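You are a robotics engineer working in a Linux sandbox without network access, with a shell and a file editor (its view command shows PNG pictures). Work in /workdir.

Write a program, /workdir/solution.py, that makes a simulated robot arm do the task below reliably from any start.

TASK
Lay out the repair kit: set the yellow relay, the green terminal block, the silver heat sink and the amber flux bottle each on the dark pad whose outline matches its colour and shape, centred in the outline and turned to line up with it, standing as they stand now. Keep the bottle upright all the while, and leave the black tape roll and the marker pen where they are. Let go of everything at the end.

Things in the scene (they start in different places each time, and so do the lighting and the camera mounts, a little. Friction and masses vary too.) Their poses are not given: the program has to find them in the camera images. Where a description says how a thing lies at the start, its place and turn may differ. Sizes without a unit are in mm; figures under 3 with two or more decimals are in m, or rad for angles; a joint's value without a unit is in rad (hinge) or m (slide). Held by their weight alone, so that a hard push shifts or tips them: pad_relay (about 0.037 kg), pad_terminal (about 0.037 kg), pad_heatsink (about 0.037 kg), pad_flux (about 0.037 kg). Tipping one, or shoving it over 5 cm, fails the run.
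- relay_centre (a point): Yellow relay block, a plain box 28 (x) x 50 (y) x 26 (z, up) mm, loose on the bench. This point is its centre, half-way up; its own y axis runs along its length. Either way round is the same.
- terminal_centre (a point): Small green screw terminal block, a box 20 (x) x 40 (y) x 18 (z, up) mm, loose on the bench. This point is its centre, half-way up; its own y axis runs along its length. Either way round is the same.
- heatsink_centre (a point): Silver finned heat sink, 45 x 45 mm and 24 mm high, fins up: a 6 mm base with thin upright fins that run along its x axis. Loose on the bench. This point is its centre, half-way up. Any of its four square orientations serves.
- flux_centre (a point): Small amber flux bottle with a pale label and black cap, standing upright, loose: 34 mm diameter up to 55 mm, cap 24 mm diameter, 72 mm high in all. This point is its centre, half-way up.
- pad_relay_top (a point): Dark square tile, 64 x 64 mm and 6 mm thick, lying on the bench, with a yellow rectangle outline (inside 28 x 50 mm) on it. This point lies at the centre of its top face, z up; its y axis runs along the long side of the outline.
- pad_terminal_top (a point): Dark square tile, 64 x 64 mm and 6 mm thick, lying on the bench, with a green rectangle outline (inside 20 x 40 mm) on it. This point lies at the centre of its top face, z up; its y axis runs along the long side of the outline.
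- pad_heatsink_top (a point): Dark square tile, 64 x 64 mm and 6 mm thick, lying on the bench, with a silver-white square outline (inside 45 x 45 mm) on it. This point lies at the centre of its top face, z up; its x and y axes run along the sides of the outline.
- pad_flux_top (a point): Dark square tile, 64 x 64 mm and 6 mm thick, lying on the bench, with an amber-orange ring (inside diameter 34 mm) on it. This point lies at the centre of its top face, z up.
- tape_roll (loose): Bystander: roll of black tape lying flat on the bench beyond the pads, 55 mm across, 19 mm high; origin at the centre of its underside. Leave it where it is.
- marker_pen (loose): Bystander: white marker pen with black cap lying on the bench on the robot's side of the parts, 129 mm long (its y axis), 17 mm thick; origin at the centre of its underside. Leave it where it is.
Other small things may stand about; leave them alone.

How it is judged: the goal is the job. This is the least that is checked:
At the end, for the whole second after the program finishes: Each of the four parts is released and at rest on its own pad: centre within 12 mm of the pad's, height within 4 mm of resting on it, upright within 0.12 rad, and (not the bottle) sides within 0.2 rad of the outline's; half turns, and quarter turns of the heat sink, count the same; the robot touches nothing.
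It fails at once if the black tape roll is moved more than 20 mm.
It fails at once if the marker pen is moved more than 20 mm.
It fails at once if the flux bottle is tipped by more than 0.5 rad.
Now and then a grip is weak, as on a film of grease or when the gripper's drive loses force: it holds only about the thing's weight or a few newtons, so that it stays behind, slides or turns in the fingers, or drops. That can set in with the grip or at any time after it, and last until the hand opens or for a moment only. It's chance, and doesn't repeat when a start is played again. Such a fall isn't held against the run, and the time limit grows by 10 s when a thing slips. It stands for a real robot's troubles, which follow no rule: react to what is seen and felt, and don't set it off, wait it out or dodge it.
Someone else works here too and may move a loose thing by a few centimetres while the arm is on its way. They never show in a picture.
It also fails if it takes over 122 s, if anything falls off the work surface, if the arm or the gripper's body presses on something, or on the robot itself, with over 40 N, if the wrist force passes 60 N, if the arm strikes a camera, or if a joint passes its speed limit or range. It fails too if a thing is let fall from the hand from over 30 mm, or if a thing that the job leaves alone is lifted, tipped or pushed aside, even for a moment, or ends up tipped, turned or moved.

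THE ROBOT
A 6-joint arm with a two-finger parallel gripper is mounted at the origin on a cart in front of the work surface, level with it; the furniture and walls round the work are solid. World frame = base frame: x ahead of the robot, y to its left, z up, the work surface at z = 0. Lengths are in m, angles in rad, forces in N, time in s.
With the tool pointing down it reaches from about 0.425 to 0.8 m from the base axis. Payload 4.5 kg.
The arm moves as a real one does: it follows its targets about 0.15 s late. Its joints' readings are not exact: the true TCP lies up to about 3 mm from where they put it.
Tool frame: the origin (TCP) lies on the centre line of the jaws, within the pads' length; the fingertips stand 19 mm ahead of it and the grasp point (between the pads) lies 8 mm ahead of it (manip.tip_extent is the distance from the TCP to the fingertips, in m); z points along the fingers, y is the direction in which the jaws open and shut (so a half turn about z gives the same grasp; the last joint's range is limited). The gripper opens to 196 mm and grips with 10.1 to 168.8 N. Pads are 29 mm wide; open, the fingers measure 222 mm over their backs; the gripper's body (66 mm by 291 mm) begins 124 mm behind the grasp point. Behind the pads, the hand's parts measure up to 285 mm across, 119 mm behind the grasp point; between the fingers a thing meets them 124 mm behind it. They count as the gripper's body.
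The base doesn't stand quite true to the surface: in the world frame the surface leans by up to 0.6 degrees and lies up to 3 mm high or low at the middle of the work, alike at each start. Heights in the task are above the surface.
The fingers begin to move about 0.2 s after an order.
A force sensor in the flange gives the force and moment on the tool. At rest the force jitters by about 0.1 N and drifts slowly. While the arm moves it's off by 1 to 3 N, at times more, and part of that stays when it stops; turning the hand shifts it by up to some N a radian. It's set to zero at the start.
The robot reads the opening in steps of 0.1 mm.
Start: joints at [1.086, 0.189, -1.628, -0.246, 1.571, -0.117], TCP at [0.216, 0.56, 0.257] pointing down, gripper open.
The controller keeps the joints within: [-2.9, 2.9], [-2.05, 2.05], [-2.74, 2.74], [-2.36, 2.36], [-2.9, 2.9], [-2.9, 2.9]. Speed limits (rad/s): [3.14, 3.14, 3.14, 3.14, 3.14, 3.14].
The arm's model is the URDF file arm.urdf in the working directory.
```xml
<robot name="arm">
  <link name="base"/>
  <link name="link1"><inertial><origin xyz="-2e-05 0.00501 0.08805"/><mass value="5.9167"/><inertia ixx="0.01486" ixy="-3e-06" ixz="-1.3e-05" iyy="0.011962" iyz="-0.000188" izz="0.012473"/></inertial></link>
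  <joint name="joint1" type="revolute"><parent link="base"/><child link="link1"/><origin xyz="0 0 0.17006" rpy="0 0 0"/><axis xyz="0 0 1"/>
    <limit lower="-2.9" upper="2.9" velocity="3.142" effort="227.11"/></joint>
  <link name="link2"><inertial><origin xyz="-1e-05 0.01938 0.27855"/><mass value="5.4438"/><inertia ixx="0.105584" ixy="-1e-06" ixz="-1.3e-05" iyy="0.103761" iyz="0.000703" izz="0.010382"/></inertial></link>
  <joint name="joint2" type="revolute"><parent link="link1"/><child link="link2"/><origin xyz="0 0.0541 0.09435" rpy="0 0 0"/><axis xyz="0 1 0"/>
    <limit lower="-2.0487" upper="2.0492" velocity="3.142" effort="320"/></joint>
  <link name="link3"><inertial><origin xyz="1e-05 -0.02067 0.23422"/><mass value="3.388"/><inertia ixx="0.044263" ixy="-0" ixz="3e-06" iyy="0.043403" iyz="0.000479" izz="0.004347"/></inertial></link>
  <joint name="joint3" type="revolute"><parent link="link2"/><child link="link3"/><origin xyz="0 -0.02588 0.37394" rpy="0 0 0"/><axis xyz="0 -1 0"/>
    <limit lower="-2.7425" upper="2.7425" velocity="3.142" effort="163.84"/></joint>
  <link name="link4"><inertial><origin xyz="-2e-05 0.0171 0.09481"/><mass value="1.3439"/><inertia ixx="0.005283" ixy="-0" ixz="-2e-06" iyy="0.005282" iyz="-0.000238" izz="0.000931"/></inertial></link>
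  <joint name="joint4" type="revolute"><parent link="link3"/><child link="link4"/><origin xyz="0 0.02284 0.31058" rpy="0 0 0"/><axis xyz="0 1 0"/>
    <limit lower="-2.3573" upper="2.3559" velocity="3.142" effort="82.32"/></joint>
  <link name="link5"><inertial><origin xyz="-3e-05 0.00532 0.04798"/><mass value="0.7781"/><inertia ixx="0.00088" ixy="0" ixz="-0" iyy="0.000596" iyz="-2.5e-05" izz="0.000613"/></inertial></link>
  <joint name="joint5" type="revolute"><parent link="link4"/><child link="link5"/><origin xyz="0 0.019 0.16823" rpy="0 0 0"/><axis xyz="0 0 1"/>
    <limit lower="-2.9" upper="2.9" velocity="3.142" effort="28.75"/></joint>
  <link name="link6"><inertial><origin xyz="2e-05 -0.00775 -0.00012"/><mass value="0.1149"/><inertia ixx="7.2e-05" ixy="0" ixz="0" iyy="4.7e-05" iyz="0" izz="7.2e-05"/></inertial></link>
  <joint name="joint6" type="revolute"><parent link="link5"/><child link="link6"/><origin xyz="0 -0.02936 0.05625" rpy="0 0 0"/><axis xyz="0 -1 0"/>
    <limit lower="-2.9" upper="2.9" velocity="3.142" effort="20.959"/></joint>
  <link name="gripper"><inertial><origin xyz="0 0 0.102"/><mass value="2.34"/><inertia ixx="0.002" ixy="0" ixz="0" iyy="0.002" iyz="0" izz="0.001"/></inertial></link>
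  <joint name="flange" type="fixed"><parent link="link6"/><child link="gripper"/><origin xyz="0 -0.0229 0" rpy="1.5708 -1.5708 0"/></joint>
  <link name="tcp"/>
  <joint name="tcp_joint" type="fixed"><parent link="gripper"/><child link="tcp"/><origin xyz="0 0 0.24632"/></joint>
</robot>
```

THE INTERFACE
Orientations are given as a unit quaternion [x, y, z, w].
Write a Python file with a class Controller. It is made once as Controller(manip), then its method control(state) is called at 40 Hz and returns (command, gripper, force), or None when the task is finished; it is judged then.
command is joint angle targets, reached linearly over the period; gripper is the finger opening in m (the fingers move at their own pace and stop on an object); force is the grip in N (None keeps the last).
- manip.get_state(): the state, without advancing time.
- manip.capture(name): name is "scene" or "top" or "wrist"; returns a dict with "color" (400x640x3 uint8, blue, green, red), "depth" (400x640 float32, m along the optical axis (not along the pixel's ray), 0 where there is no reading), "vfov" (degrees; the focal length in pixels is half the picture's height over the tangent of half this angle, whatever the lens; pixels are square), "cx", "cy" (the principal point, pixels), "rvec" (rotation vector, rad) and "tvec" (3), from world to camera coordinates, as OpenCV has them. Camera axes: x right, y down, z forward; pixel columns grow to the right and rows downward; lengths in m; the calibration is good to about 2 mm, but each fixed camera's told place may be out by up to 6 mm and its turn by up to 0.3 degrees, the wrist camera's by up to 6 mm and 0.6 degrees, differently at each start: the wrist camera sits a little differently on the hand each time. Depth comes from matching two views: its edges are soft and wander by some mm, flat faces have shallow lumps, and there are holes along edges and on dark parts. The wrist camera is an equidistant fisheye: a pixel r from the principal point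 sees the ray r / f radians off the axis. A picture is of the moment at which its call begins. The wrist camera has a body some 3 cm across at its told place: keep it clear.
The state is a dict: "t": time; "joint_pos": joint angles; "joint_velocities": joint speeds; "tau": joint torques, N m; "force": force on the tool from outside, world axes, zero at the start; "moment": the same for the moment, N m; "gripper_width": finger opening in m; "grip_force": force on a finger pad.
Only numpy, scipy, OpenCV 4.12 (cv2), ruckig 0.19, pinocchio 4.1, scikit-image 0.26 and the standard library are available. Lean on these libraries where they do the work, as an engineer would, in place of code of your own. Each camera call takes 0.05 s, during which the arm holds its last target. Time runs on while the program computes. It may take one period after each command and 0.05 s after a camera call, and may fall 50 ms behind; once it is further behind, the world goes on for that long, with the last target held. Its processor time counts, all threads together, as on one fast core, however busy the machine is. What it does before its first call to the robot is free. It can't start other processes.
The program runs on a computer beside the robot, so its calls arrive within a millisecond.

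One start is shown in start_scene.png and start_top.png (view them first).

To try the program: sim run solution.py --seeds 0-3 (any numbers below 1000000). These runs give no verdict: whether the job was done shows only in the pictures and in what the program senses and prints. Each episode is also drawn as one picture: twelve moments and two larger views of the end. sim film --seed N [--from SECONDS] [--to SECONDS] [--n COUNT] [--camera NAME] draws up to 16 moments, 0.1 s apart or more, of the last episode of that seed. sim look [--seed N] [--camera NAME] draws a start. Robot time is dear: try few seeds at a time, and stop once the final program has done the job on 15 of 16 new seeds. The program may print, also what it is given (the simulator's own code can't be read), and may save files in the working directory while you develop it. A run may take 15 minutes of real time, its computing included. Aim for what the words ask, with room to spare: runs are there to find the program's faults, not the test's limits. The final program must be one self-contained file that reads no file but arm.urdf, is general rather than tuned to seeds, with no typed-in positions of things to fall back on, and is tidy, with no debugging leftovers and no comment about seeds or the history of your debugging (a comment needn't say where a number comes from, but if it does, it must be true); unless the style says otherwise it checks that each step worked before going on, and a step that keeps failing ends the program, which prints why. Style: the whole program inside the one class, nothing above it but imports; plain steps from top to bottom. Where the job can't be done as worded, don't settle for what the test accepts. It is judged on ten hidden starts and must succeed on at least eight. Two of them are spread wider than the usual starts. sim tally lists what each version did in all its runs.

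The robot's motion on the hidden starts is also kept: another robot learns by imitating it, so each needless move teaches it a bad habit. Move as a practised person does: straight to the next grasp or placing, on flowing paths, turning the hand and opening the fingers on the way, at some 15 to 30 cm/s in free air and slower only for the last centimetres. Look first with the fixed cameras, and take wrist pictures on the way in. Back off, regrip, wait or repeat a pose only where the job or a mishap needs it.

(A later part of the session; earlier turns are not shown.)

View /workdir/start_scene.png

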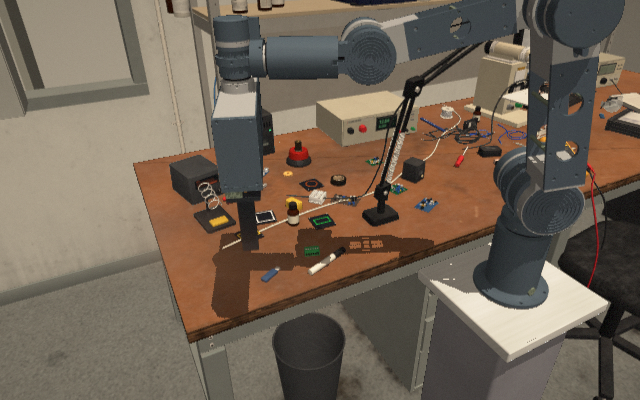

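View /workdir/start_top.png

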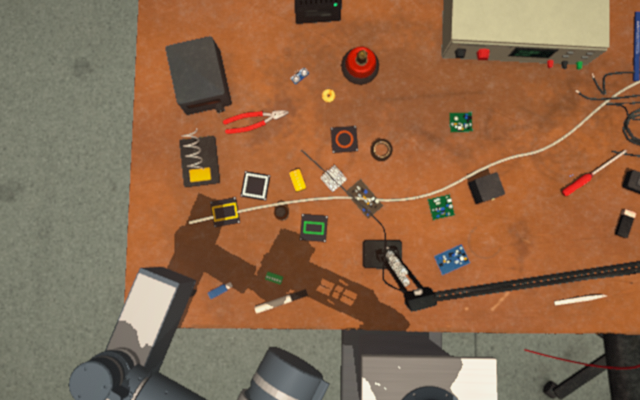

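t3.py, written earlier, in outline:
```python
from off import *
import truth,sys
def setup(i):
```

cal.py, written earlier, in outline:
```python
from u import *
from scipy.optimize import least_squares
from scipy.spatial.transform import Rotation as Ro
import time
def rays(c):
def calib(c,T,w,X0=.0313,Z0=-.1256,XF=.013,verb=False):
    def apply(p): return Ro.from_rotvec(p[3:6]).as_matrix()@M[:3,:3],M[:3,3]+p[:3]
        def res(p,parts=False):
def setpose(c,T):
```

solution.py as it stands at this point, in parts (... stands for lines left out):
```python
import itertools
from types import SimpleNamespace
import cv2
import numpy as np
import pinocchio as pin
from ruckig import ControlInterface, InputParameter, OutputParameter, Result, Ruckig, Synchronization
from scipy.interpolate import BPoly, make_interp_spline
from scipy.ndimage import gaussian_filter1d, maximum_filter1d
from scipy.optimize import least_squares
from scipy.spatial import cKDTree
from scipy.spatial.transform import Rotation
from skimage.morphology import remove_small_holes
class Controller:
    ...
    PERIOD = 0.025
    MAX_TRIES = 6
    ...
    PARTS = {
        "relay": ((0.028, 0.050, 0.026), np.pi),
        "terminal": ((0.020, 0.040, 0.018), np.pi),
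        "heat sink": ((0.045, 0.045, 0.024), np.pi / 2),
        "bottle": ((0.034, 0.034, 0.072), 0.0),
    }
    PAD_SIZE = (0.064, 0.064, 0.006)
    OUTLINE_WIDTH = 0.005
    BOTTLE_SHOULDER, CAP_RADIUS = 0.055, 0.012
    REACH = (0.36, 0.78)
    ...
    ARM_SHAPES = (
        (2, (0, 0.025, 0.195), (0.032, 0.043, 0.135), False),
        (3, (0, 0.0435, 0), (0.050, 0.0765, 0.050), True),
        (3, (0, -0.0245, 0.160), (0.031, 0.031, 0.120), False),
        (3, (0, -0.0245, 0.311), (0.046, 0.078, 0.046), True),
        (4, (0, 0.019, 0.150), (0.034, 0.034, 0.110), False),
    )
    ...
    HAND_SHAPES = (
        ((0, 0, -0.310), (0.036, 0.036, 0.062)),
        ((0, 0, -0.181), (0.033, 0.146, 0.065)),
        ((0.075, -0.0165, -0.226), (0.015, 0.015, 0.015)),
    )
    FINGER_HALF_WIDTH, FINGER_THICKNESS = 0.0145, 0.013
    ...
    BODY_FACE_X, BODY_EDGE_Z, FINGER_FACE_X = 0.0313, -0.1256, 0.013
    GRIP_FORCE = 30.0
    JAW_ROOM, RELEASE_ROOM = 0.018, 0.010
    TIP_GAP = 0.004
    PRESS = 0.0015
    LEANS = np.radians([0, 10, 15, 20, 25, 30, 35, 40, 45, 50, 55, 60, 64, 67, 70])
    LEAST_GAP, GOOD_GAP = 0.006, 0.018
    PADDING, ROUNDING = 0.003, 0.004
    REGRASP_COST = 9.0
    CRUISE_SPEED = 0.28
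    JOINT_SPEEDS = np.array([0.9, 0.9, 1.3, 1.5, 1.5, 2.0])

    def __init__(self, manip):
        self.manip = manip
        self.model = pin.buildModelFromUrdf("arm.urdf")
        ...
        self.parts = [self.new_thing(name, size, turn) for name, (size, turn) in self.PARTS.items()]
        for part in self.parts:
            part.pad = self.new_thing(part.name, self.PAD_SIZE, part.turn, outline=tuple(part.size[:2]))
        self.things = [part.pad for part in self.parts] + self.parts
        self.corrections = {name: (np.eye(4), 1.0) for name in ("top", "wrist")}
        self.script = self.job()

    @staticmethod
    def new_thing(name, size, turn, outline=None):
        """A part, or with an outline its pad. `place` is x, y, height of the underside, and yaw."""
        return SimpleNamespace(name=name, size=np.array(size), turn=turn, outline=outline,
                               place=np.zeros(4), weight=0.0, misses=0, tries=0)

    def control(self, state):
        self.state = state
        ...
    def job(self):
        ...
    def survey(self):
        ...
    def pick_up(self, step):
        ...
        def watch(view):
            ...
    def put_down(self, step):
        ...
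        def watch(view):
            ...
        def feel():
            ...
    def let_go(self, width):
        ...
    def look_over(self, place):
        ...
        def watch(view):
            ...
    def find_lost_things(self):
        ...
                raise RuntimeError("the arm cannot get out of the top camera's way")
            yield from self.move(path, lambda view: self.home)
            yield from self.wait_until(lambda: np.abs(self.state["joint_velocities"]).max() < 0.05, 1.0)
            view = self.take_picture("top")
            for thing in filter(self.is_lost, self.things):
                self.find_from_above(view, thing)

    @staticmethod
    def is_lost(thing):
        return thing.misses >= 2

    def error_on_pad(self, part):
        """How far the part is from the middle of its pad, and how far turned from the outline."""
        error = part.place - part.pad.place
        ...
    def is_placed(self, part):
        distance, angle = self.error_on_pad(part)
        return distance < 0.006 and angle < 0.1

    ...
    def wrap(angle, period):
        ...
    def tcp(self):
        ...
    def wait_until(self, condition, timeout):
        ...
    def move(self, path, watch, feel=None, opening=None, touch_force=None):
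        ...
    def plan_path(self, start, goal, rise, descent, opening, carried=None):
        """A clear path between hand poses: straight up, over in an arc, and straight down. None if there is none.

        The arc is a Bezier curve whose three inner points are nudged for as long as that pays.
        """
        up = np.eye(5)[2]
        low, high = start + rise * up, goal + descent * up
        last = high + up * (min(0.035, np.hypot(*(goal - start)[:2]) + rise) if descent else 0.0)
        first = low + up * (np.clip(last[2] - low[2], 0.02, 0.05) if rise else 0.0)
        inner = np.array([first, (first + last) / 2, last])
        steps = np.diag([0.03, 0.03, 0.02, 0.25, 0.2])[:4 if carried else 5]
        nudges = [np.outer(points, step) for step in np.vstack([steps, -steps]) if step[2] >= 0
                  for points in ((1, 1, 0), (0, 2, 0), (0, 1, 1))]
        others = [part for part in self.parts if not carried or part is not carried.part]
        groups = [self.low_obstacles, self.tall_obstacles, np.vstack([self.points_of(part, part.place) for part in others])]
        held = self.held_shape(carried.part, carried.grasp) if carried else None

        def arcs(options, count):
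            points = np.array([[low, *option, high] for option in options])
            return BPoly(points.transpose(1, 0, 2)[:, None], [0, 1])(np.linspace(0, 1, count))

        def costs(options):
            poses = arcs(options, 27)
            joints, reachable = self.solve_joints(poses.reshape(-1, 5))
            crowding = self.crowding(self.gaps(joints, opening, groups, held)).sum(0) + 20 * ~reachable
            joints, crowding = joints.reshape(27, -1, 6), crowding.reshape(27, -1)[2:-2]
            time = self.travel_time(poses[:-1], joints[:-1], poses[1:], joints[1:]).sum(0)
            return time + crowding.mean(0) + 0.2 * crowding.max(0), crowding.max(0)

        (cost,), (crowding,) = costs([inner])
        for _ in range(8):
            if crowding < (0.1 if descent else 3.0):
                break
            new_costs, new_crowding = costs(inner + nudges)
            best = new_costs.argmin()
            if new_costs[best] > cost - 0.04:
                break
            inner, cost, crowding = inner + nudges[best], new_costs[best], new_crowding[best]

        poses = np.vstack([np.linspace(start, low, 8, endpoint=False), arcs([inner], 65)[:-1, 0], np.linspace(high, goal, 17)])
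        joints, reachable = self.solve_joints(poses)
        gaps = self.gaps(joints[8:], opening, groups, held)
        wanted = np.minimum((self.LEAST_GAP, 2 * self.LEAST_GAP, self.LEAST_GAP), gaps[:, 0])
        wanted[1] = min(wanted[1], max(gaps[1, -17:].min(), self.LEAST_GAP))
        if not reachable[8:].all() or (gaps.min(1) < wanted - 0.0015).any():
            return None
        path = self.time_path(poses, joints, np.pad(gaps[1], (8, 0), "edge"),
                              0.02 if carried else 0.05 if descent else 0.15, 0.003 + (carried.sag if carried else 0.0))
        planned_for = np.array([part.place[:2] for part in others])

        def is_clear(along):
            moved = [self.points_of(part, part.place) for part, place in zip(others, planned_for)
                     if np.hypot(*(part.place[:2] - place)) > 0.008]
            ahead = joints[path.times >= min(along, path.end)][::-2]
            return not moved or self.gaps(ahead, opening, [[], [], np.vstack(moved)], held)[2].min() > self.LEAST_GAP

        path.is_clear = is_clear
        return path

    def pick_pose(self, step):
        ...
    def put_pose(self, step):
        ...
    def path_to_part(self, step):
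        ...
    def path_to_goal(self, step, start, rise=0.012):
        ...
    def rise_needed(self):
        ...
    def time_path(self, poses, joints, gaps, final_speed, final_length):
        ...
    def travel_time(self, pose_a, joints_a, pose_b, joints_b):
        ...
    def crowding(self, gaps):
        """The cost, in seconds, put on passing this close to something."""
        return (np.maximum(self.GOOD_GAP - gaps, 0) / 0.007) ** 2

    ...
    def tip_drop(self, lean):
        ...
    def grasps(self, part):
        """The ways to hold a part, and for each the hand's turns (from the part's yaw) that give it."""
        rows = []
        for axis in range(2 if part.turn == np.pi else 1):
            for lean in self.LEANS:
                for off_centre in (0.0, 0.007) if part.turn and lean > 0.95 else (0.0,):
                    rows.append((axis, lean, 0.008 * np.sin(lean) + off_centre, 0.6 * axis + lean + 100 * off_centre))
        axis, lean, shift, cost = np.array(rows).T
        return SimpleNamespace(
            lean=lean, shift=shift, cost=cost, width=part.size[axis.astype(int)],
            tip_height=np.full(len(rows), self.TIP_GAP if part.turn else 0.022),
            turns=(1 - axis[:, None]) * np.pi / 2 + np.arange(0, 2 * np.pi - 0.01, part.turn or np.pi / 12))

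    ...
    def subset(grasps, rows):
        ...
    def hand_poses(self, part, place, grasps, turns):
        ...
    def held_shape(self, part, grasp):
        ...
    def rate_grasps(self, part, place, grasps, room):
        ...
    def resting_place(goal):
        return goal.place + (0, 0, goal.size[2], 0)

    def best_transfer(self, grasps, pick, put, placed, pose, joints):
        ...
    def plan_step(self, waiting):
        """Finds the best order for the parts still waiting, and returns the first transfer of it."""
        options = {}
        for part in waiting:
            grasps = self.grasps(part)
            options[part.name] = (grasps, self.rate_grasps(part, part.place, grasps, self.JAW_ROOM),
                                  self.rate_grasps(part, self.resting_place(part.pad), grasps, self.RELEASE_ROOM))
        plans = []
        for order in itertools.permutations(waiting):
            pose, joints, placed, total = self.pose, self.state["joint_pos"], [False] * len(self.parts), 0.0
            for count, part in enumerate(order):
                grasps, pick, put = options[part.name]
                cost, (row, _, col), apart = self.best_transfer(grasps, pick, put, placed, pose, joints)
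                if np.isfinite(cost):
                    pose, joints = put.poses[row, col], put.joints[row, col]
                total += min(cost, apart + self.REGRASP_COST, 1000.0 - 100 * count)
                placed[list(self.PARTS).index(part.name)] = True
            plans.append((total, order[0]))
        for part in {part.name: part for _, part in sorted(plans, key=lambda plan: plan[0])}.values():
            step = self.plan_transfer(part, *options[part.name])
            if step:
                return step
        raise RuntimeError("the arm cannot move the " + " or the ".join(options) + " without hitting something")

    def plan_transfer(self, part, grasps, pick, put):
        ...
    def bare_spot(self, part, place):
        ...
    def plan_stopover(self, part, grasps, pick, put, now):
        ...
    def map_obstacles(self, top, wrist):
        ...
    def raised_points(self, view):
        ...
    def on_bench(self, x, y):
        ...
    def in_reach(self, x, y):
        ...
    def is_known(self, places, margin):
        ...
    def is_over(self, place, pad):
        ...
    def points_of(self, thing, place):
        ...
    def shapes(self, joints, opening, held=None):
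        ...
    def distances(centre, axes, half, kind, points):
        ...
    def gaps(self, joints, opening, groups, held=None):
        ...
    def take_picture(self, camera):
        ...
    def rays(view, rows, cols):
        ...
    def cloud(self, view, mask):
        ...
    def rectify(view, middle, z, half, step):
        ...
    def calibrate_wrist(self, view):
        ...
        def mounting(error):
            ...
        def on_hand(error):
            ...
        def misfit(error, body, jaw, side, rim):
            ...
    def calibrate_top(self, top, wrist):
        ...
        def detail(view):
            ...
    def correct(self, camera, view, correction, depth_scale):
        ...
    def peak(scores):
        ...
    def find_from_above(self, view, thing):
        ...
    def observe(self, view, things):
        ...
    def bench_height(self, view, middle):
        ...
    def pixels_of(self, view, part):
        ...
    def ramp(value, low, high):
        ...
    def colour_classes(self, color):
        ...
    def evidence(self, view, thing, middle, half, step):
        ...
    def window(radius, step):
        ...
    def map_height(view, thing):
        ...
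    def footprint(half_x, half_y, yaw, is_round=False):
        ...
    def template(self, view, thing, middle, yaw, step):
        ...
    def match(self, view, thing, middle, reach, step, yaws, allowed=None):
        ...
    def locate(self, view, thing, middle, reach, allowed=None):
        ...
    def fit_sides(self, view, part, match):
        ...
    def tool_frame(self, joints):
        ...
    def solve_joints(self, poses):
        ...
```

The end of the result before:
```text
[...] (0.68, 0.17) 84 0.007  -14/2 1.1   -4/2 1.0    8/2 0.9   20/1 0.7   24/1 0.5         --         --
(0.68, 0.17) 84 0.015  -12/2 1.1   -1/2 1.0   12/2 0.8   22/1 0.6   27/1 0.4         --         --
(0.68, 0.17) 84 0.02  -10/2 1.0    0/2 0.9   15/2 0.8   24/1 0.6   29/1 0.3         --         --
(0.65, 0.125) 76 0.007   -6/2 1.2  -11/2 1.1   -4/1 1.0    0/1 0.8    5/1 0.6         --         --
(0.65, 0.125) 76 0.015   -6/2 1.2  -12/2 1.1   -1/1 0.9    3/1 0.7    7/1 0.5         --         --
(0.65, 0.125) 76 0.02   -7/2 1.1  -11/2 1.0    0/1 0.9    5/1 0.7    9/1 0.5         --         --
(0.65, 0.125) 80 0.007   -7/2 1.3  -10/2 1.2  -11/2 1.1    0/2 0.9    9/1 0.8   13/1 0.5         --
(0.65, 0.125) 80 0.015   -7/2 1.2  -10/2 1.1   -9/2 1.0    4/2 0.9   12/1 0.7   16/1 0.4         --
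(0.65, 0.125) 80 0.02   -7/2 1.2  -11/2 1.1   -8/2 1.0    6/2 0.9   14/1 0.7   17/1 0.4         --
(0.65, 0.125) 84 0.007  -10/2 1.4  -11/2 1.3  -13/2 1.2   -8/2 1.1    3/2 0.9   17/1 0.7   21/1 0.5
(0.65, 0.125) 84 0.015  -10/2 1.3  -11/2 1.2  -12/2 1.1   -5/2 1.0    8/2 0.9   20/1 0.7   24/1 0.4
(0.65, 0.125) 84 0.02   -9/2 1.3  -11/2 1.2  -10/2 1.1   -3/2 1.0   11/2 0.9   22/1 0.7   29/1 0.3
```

```bash
cd /workdir; export OMP_NUM_THREADS=1 OPENBLAS_NUM_THREADS=1; python3 - <<'E'
from t3 import *
from cal import setpose
c=setup(23);ims=[]
for k in range(2):
    s=c.plan_step([p for p in c.parts if not c.is_placed(p)]);a=c.pick_pose(s);p2=c.path_to_goal(s,a)
    if k==1:
      for P in (s.path,p2):
        qs=c.solve_joints(P.pose(np.linspace(0,P.end,16)))[0]
        print([(int(truth.clr(q)*1e3),int(truth.clr(q,1).argmin()),int(g*1e3)) for q,g in zip(qs,c.gaps(qs,.05,[[],c.tall_obstacles])[1])])
    c.pose=c.put_pose(s);c.state['joint_pos']=c.solve_joints(c.pose[None])[0][0];s.part.place=c.resting_place(s.goal)
for i in (23,0,5):
  c=setup(i);d=load(i);v=c.take_picture('top');t=setpose(d['top'],v.pose)
  im=cv2.resize(t['color'][225:335,365:465],None,fx=6,fy=6,interpolation=cv2.INTER_CUBIC);im2=im.copy()
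  for I,P,col in((im,truth.LAMP,(0,255,0)),(im2,c.tall_obstacles,(255,0,255))):
    u,w=project(t,P)
    for a,b in zip(u,w): cv2.circle(I,(int((a-365+.5)*6),int((b-225+.5)*6)),1,col,-1)
  ims.append(np.vstack([im,im2]))
cv2.imwrite('m.png',np.hstack(ims))
E
```

View /workdir/m.png

```text
[(40, 2, 18), (41, 2, 18), (44, 2, 18), (49, 2, 18), (49, 2, 18), (46, 2, 18), (41, 2, 18), (36, 2, 18), (31, 2, 18), (27, 2, 18), (25, 2, 18), (11, 3, 15), (4, 3, 12), (2, 3, 9), (1, 3, 7), (1, 3, 6)]
[(1, 3, 6), (2, 3, 10), (13, 3, 16), (28, 3, 18), (42, 3, 18), (56, 3, 18), (68, 3, 18), (78, 3, 18), (83, 3, 18), (84, 3, 18), (83, 3, 18), (83, 3, 18), (83, 3, 18), (83, 3, 18), (83, 3, 18), (83, 3, 18)]
```

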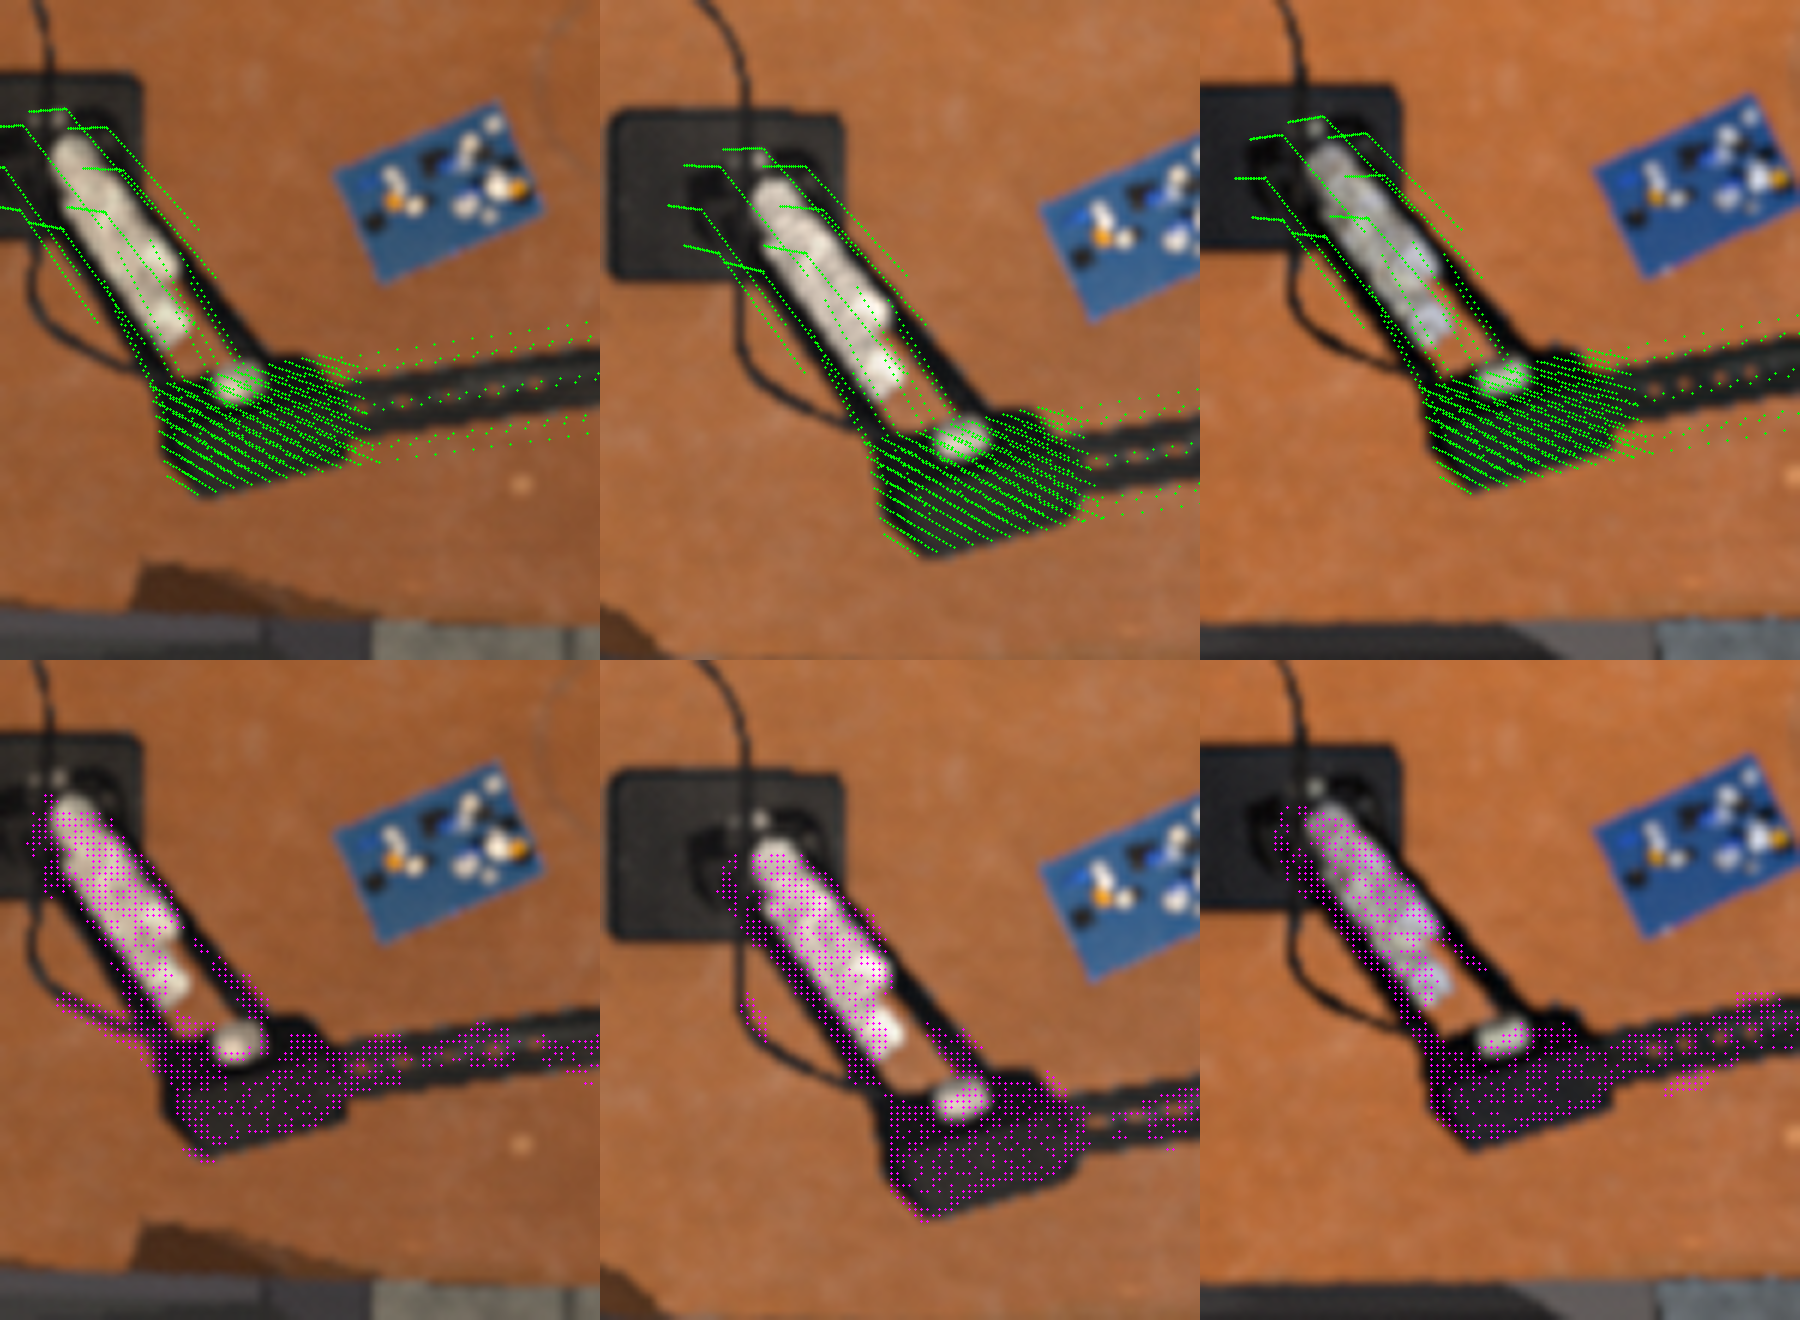

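```bash
cd /workdir; export OMP_NUM_THREADS=1 OPENBLAS_NUM_THREADS=1; python3 - <<'E'
s=open('solution.py').read()
s=s.replace("(np.maximum(self.GOOD_GAP - gaps, 0) / 0.007) ** 2","(np.maximum(self.GOOD_GAP - gaps, 0) / 0.006) ** 3").replace("REGRASP_COST = 9.0","REGRASP_COST = 8.0")
s=s.replace("weight=0.0, misses=0, tries=0)","skew=0.0, weight=0.0, misses=0, tries=0)")
s=s.replace("return goal.place + (0, 0, goal.size[2], 0)","return goal.place + (0, 0, goal.size[2], goal.skew)")
s=s.replace('''            options[part.name] = (grasps, self.rate_grasps(part, part.place, grasps, self.JAW_ROOM),
                                  self.rate_grasps(part, self.resting_place(part.pad), grasps, self.RELEASE_ROOM))
''','''            pick = self.rate_grasps(part, part.place, grasps, self.JAW_ROOM)
            options[part.name] = grasps, pick, self.rate_pad(part, grasps)
''')
s=s.replace('''    @staticmethod
    def resting_place''','''    def rate_pad(self, part, grasps):
        """Rates the grasps at the part's pad. Only if the arm cannot line the part up safely is it skewed a little."""
        options = []
        for part.pad.skew in (0.0, 0.05, -0.05, 0.1, -0.1) if part.turn else (0.0,):
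            put = self.rate_grasps(part, self.resting_place(part.pad), grasps, self.RELEASE_ROOM)
            options.append((put.fixed.min() + 40 * abs(part.pad.skew), part.pad.skew, put))
            if options[0][0] < 4:
                break
        _, part.pad.skew, put = min(options, key=lambda option: option[0])
        return put

    @staticmethod
    def resting_place''')
s=s.replace("return distance < 0.006 and angle < 0.1","return distance < 0.006 and angle < 0.07 + abs(part.pad.skew)")
s=s.replace("(0.0, 0.007) if part.turn and lean > 0.95","(0.0, 0.008) if part.turn and lean > 0.85")
s=s.replace("if crowding < (0.1 if descent else 3.0):","if crowding < (0.1 if descent else 5.0):")
open('solution.py','w').write(s)
E
python3 t3.py | grep -e FAIL -e shift -e Err -e '\*' -e ' c[-0-6] ' | cut -c1-260; python3 mkdev.py; rm runs/*; sim run dev.py --seeds 4-9
```

```text
6 20s heat L40 w45 y43>100 1.7+2.2s c13 [190] | bott L14 w34 y90>135 1.6+1.5s c13 [149] | rela L29 w28 y123>86 1.3+1.5s c15 [82] | term* L35 w20 y128>113 1.2+1.2s c16 [229] | term L14 w20 y113>85 0.8+1.3s c20 [37]
9 22s rela L10 w28 y95>97 1.8+1.4s c24 [161] | heat* L20 w45 y62>77 1.3+1.0s c17 [234] | heat L59 w45 y77>77 1.5+1.6s c15 [175] | bott L50 w34 y45>90 1.9+1.7s c15 [154] | term L20 w20 y123>102 2.3+1.8s c16 [119]
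17 21s term L35 w20 y151>93 1.7+2.0s c13 [194] | bott L29 w34 y75>105 1.2+1.3s c14 [171] | rela* L40 w50 y96>24 1.5+1.3s c12 [297] | heat L25 w45 y22>3 1.1+1.3s c12 [78] | rela L64 w28 y114>85 1.6+1.9s c17 [135]
18 23s heat L29 w45 y107>96 2.1+1.7s c22 [193] | bott L29 w34 y74>120 1.4+1.6s c16 [141] | rela L10 w28 y162>77 1.4+1.6s c30 [65] | term* L0 w20 y-1>-58 1.2+1.1s c58 [152] | term L64 w20 y121>92 2.2+2.5s c14 [174]
23 21s bott L10 w34 y74>105 1.7+1.7s c19 [178] | rela L40 w50 y49>-11 1.7+1.3s c9 [116] | heat* L35 w45 y-1>85 1.1+1.3s c10 [315] | heat L20 w45 y85>85 0.9+1.5s c23 [93] | term L40 w20 y41>82 1.2+2.1s c16 [67]
29 17s heat L10 w45 y69>93 1.6+1.6s c19 [180] | rela L29 w28 y128>84 1.1+1.4s c19 [167] | term L35 w40 y41>-2 1.0+2.2s c5 [240] | bott L59 w34 y74>90 1.5+2.0s c15 [132]
30 21s term L0 w20 y32>79 1.7+1.2s c16 [182] | heat L14 w45 y90>94 1.5+1.3s c15 [198] | rela* L29 w28 y34>93 1.3+1.1s c33 [246] | rela L64o w28 y93>93 1.3+2.1s c10 [233] | bott L40 w34 y74>89 1.8+1.5s c9 [148]
31 22s term L10 w20 y74>79 1.8+1.7s c17 [195] | rela* L25 w50 y59>27 1.5+1.6s c18 [1106] | rela L10 w28 y117>88 1.3+1.5s c28 [153] | bott L40 w34 y104>105 1.4+1.8s c14 [121] | heat L35 w45 y122>103 1.2+1.9s c14 [59]
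shift [-0.0004 -0.0018] truth [ 5.3812  8.3247  8.8553  8.9473  9.3676  9.3676  9.4092  9.5489  9.5582 10.1931] truth-perceived -1.4509854204221464 [-6.8315 -5.8811 -5.4647 -5.2107 -4.73   -4.5588 -4.4006 -3.6699]
seed 4: ran (19.72 s, 0.72 s of it while the program computed)
  peaks (forces smoothed over 0.04 s; joint_speed as a share of its limit): {'wrist_N': 7.21, 'joint_speed': 0.7}
  printed:
    LOG 12983
    0.0 plan terminal lean 29 w 20 0.340 0.368 1.558 0.449 0.353 2.970
       2.56 arrived slip 0.0
       4.53 touched slip 0.0
    4.6 plan bottle lean 35 w 34 0.357 0.239 0.000 0.580 0.374 0.000
       6.47 arrived slip 0.0
       8.95 touched slip 0.0
    9.0 plan relay lean 20 w 50 0.554 0.287 1.826 0.531 0.451 2.924
       10.72 arrived slip 0.0
       12.90 touched slip 0.0
    12.9 plan heat sink lean 55 w 45 0.431 0.464 1.085 0.649 0.199 -0.010
       14.60 arrived slip 0.0
       17.40 touched slip 0.0
       18.32 arrived slip 0.0
    The relay is on its pad, 0.2 mm and 0.02 rad off.
    The terminal is on its pad, 2.0 mm and 0.02 rad off.
    The heat sink is on its pad, 2.0 mm and 0.02 rad off.
    The bottle is on its pad, 0.9 mm and 0.00 rad off.
seed 5: ran (33.53 s, 1.51 s of it while the program computed)
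  peaks (forces smoothed over 0.04 s; joint_speed as a share of its limit): {'wrist_N': 6.61, 'joint_speed': 0.51}
  printed:
    LOG 58148
    0.0 plan heat sink lean 59 w 45 0.329 0.323 1.096 0.637 0.202 -0.028
       3.04 arrived slip 0.0
       5.92 touched slip 0.0
    5.9 plan relay lean 20 w 28 0.520 0.323 2.899 0.478 0.512 2.975
       7.81 arrived slip 0.0
       8.78 weak slip 0.0
    Putting the relay back: the grip is weak.
       9.91 arrived slip 0.0
    9.9 plan relay lean 20 w 28 0.520 0.323 2.910 0.478 0.512 2.975
       10.75 touched slip 0.0
    The relay is not where it was expected: looking again.
       11.22 arrived slip 0.0
    11.2 plan heat sink lean 55 w 45 0.641 0.204 0.039 0.640 0.203 -0.036
       12.89 arrived slip 0.0
       13.82 touched slip 0.0
    13.8 plan relay lean 14 w 28 0.521 0.323 2.880 0.478 0.512 2.975
       15.61 arrived slip 0.0
       17.83 touched slip 0.0
    17.9 plan terminal lean 14 w 20 0.465 0.429 2.670 0.546 0.437 2.978
       19.38 arrived slip 0.0
       20.30 dropped slip 0.0
    The terminal has slipped out of the hand.
       21.20 arrived slip 0.0
    21.2 plan terminal lean 14 w 20 0.464 0.429 2.670 0.546 0.437 2.979
       22.27 arrived slip 0.0
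       24.02 touched slip 0.0
    24.0 plan heat sink lean 55 w 45 0.641 0.196 -0.091 0.640 0.203 -0.036
       26.21 arrived slip 0.0
       27.13 touched slip 0.0
    27.2 plan bottle lean 25 w 34 0.388 0.426 0.000 0.639 0.306 0.000
       29.68 arrived slip 0.0
       32.16 touched slip 0.0
    Stopped: the arm cannot move the heat sink without hitting something.
seed 6: ran (25.95 s, 0.9 s of it while the program computed)
  peaks (forces smoothed over 0.04 s; joint_speed as a share of its limit): {'wrist_N': 7.82, 'joint_speed': 0.52}
  printed:
    LOG 35978
    0.0 plan heat sink lean 40 w 45 0.325 0.348 0.768 0.667 0.230 0.176
       2.59 arrived slip 0.0
       5.44 touched slip 0.0
    5.5 plan bottle lean 14 w 34 0.491 0.326 0.000 0.495 0.516 0.000
       7.58 arrived slip 0.0
       9.81 touched slip 0.0
    9.8 plan relay lean 29 w 28 0.444 0.391 0.576 0.576 0.249 -0.060
       11.73 arrived slip 0.0
       12.71 dropped slip 0.0
    The relay has slipped out of the hand.
       13.68 arrived slip 0.0
    13.7 plan relay lean 29 w 28 0.445 0.390 0.545 0.576 0.249 -0.060
       14.67 arrived slip 0.0
       16.79 touched slip 0.0
    16.8 plan terminal STOPOVER lean 35 w 20 0.476 0.253 0.622 0.506 0.343 0.407
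       18.52 arrived slip 0.0
       20.35 touched slip 0.0
    20.4 plan terminal lean 14 w 20 0.506 0.343 0.407 0.560 0.446 -0.094
       21.70 arrived slip 0.0
       23.62 touched slip 0.0
       24.55 arrived slip 0.0
    The relay is on its pad, 0.4 mm and 0.02 rad off.
    The terminal is on its pad, 0.6 mm and 0.01 rad off.
    The heat sink is on its pad, 0.2 mm and 0.02 rad off.
    The bottle is on its pad, 1.7 mm and 0.00 rad off.
seed 7: ran (22.14 s, 1.42 s of it while the program computed)
  peaks (forces smoothed over 0.04 s; joint_speed as a share of its limit): {'wrist_N': 7.73, 'joint_speed': 0.43}
  printed:
    LOG 4285
    0.0 plan heat sink lean 0 w 45 0.294 0.351 1.056 0.563 0.434 1.364
       2.58 arrived slip 0.0
       5.12 touched slip 0.0
    5.2 plan terminal lean 67 w 20 0.404 0.226 0.526 0.631 0.125 -0.041
       7.52 arrived slip 0.0
       10.26 touched slip 0.0
    10.3 plan bottle lean 45 w 34 0.416 0.201 0.000 0.513 0.332 0.000
       11.42 changed slip 0.0
    The bottle is not where it was expected: looking again.
    11.4 plan bottle lean 45 w 34 0.428 0.208 0.000 0.513 0.332 0.000
       12.27 changed slip 0.0
    The bottle is not where it was expected: looking again.
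    12.3 plan bottle lean 40 w 34 0.468 0.247 0.000 0.513 0.332 0.000
       13.54 arrived slip 0.0
       15.42 touched slip 0.0
    15.4 plan relay lean 10 w 28 0.408 0.474 0.065 0.606 0.360 0.008
       17.49 arrived slip 0.0
       19.82 touched slip 0.0
       20.74 arrived slip 0.0
    The relay is on its pad, 0.7 mm and 0.01 rad off.
    The terminal is on its pad, 1.3 mm and 0.02 rad off.
    The heat sink is on its pad, 1.0 mm and 0.01 rad off.
    The bottle is on its pad, 0.8 mm and 0.00 rad off.
seed 8: ran (20.12 s, 0.78 s of it while the program computed)
  peaks (forces smoothed over 0.04 s; joint_speed as a share of its limit): {'wrist_N': 10.92, 'joint_speed': 0.68}; upsets: ['relay was moved 16 mm at 1.7 s']
  printed:
    LOG 46600
    0.0 plan heat sink lean 59 w 45 0.390 0.421 0.087 0.665 0.133 -0.118
       2.50 arrived slip 0.0
       5.50 touched slip 0.0
    5.5 plan terminal lean 29 w 20 0.416 0.308 2.033 0.494 0.294 -0.057
       7.88 arrived slip 0.0
       9.71 touched slip 0.0
    9.7 plan bottle lean 35 w 34 0.414 0.246 0.000 0.448 0.549 0.000
       11.47 arrived slip 0.0
       14.12 touched slip 0.0
    14.2 plan relay lean 0 w 28 0.484 0.409 0.889 0.565 0.423 0.136
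       16.10 arrived slip 0.0
       17.80 touched slip 0.0
       18.73 arrived slip 0.0
    The relay is on its pad, 0.6 mm and 0.01 rad off.
    The terminal is on its pad, 0.8 mm and 0.02 rad off.
    The heat sink is on its pad, 1.1 mm and 0.01 rad off.
    The bottle is on its pad, 3.0 mm and 0.00 rad off.
seed 9: ran (29.77 s, 2.52 s of it while the program computed)
  peaks (forces smoothed over 0.04 s; joint_speed as a share of its limit): {'wrist_N': 9.84, 'joint_speed': 0.59}; upsets: ['relay was moved 22 mm at 1.6 s']
  printed:
    LOG 34072
    0.0 plan relay lean 10 w 28 0.403 0.364 0.094 0.525 0.472 0.135
       2.33 changed slip 0.0
    The relay is not where it was expected: looking again.
    2.3 plan heat sink STOPOVER lean 20 w 45 0.491 0.314 1.090 0.521 0.284 1.358
       3.94 arrived slip 0.0
       5.49 touched slip 0.0
    5.5 plan heat sink lean 59 w 45 0.521 0.284 1.358 0.662 0.154 1.358
       7.61 arrived slip 0.0
    The grip on the heat sink will not do: gripping again.
    8.0 plan heat sink lean 55 w 45 0.520 0.280 1.323 0.664 0.153 1.338
       8.91 touched slip 0.0
    The heat sink is not where it was expected: looking again.
       9.36 arrived slip 0.0
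    9.4 plan heat sink lean 55 w 45 0.520 0.280 1.334 0.664 0.153 1.340
       10.57 arrived slip 0.0
       12.72 touched slip 0.0
    12.7 plan bottle lean 50 w 34 0.416 0.288 0.000 0.665 0.277 0.000
       15.19 arrived slip 0.0
       17.59 touched slip 0.0
    17.6 plan terminal lean 10 w 20 0.383 0.232 0.579 0.578 0.407 0.212
       20.57 arrived slip 0.0
       23.27 touched slip 0.0
    23.3 plan relay lean 10 w 28 0.387 0.354 0.065 0.529 0.472 0.130
       25.27 arrived slip 0.0
       27.45 touched slip 0.0
       28.38 arrived slip 0.0
    The relay is on its pad, 0.6 mm and 0.03 rad off.
    The terminal is on its pad, 0.4 mm and 0.02 rad off.
    The heat sink is on its pad, 0.6 mm and 0.05 rad off.
    The bottle is on its pad, 0.7 mm and 0.00 rad off.
seed 4 drawn, picture: /workdir/pics/film_50_4.png
seed 5 drawn, picture: /workdir/pics/film_50_5.png
seed 6 drawn, picture: /workdir/pics/film_50_6.png
seed 7 drawn, picture: /workdir/pics/film_50_7.png
seed 8 drawn, picture: /workdir/pics/film_50_8.png
seed 9 drawn, picture: /workdir/pics/film_50_9.png
6 run
```

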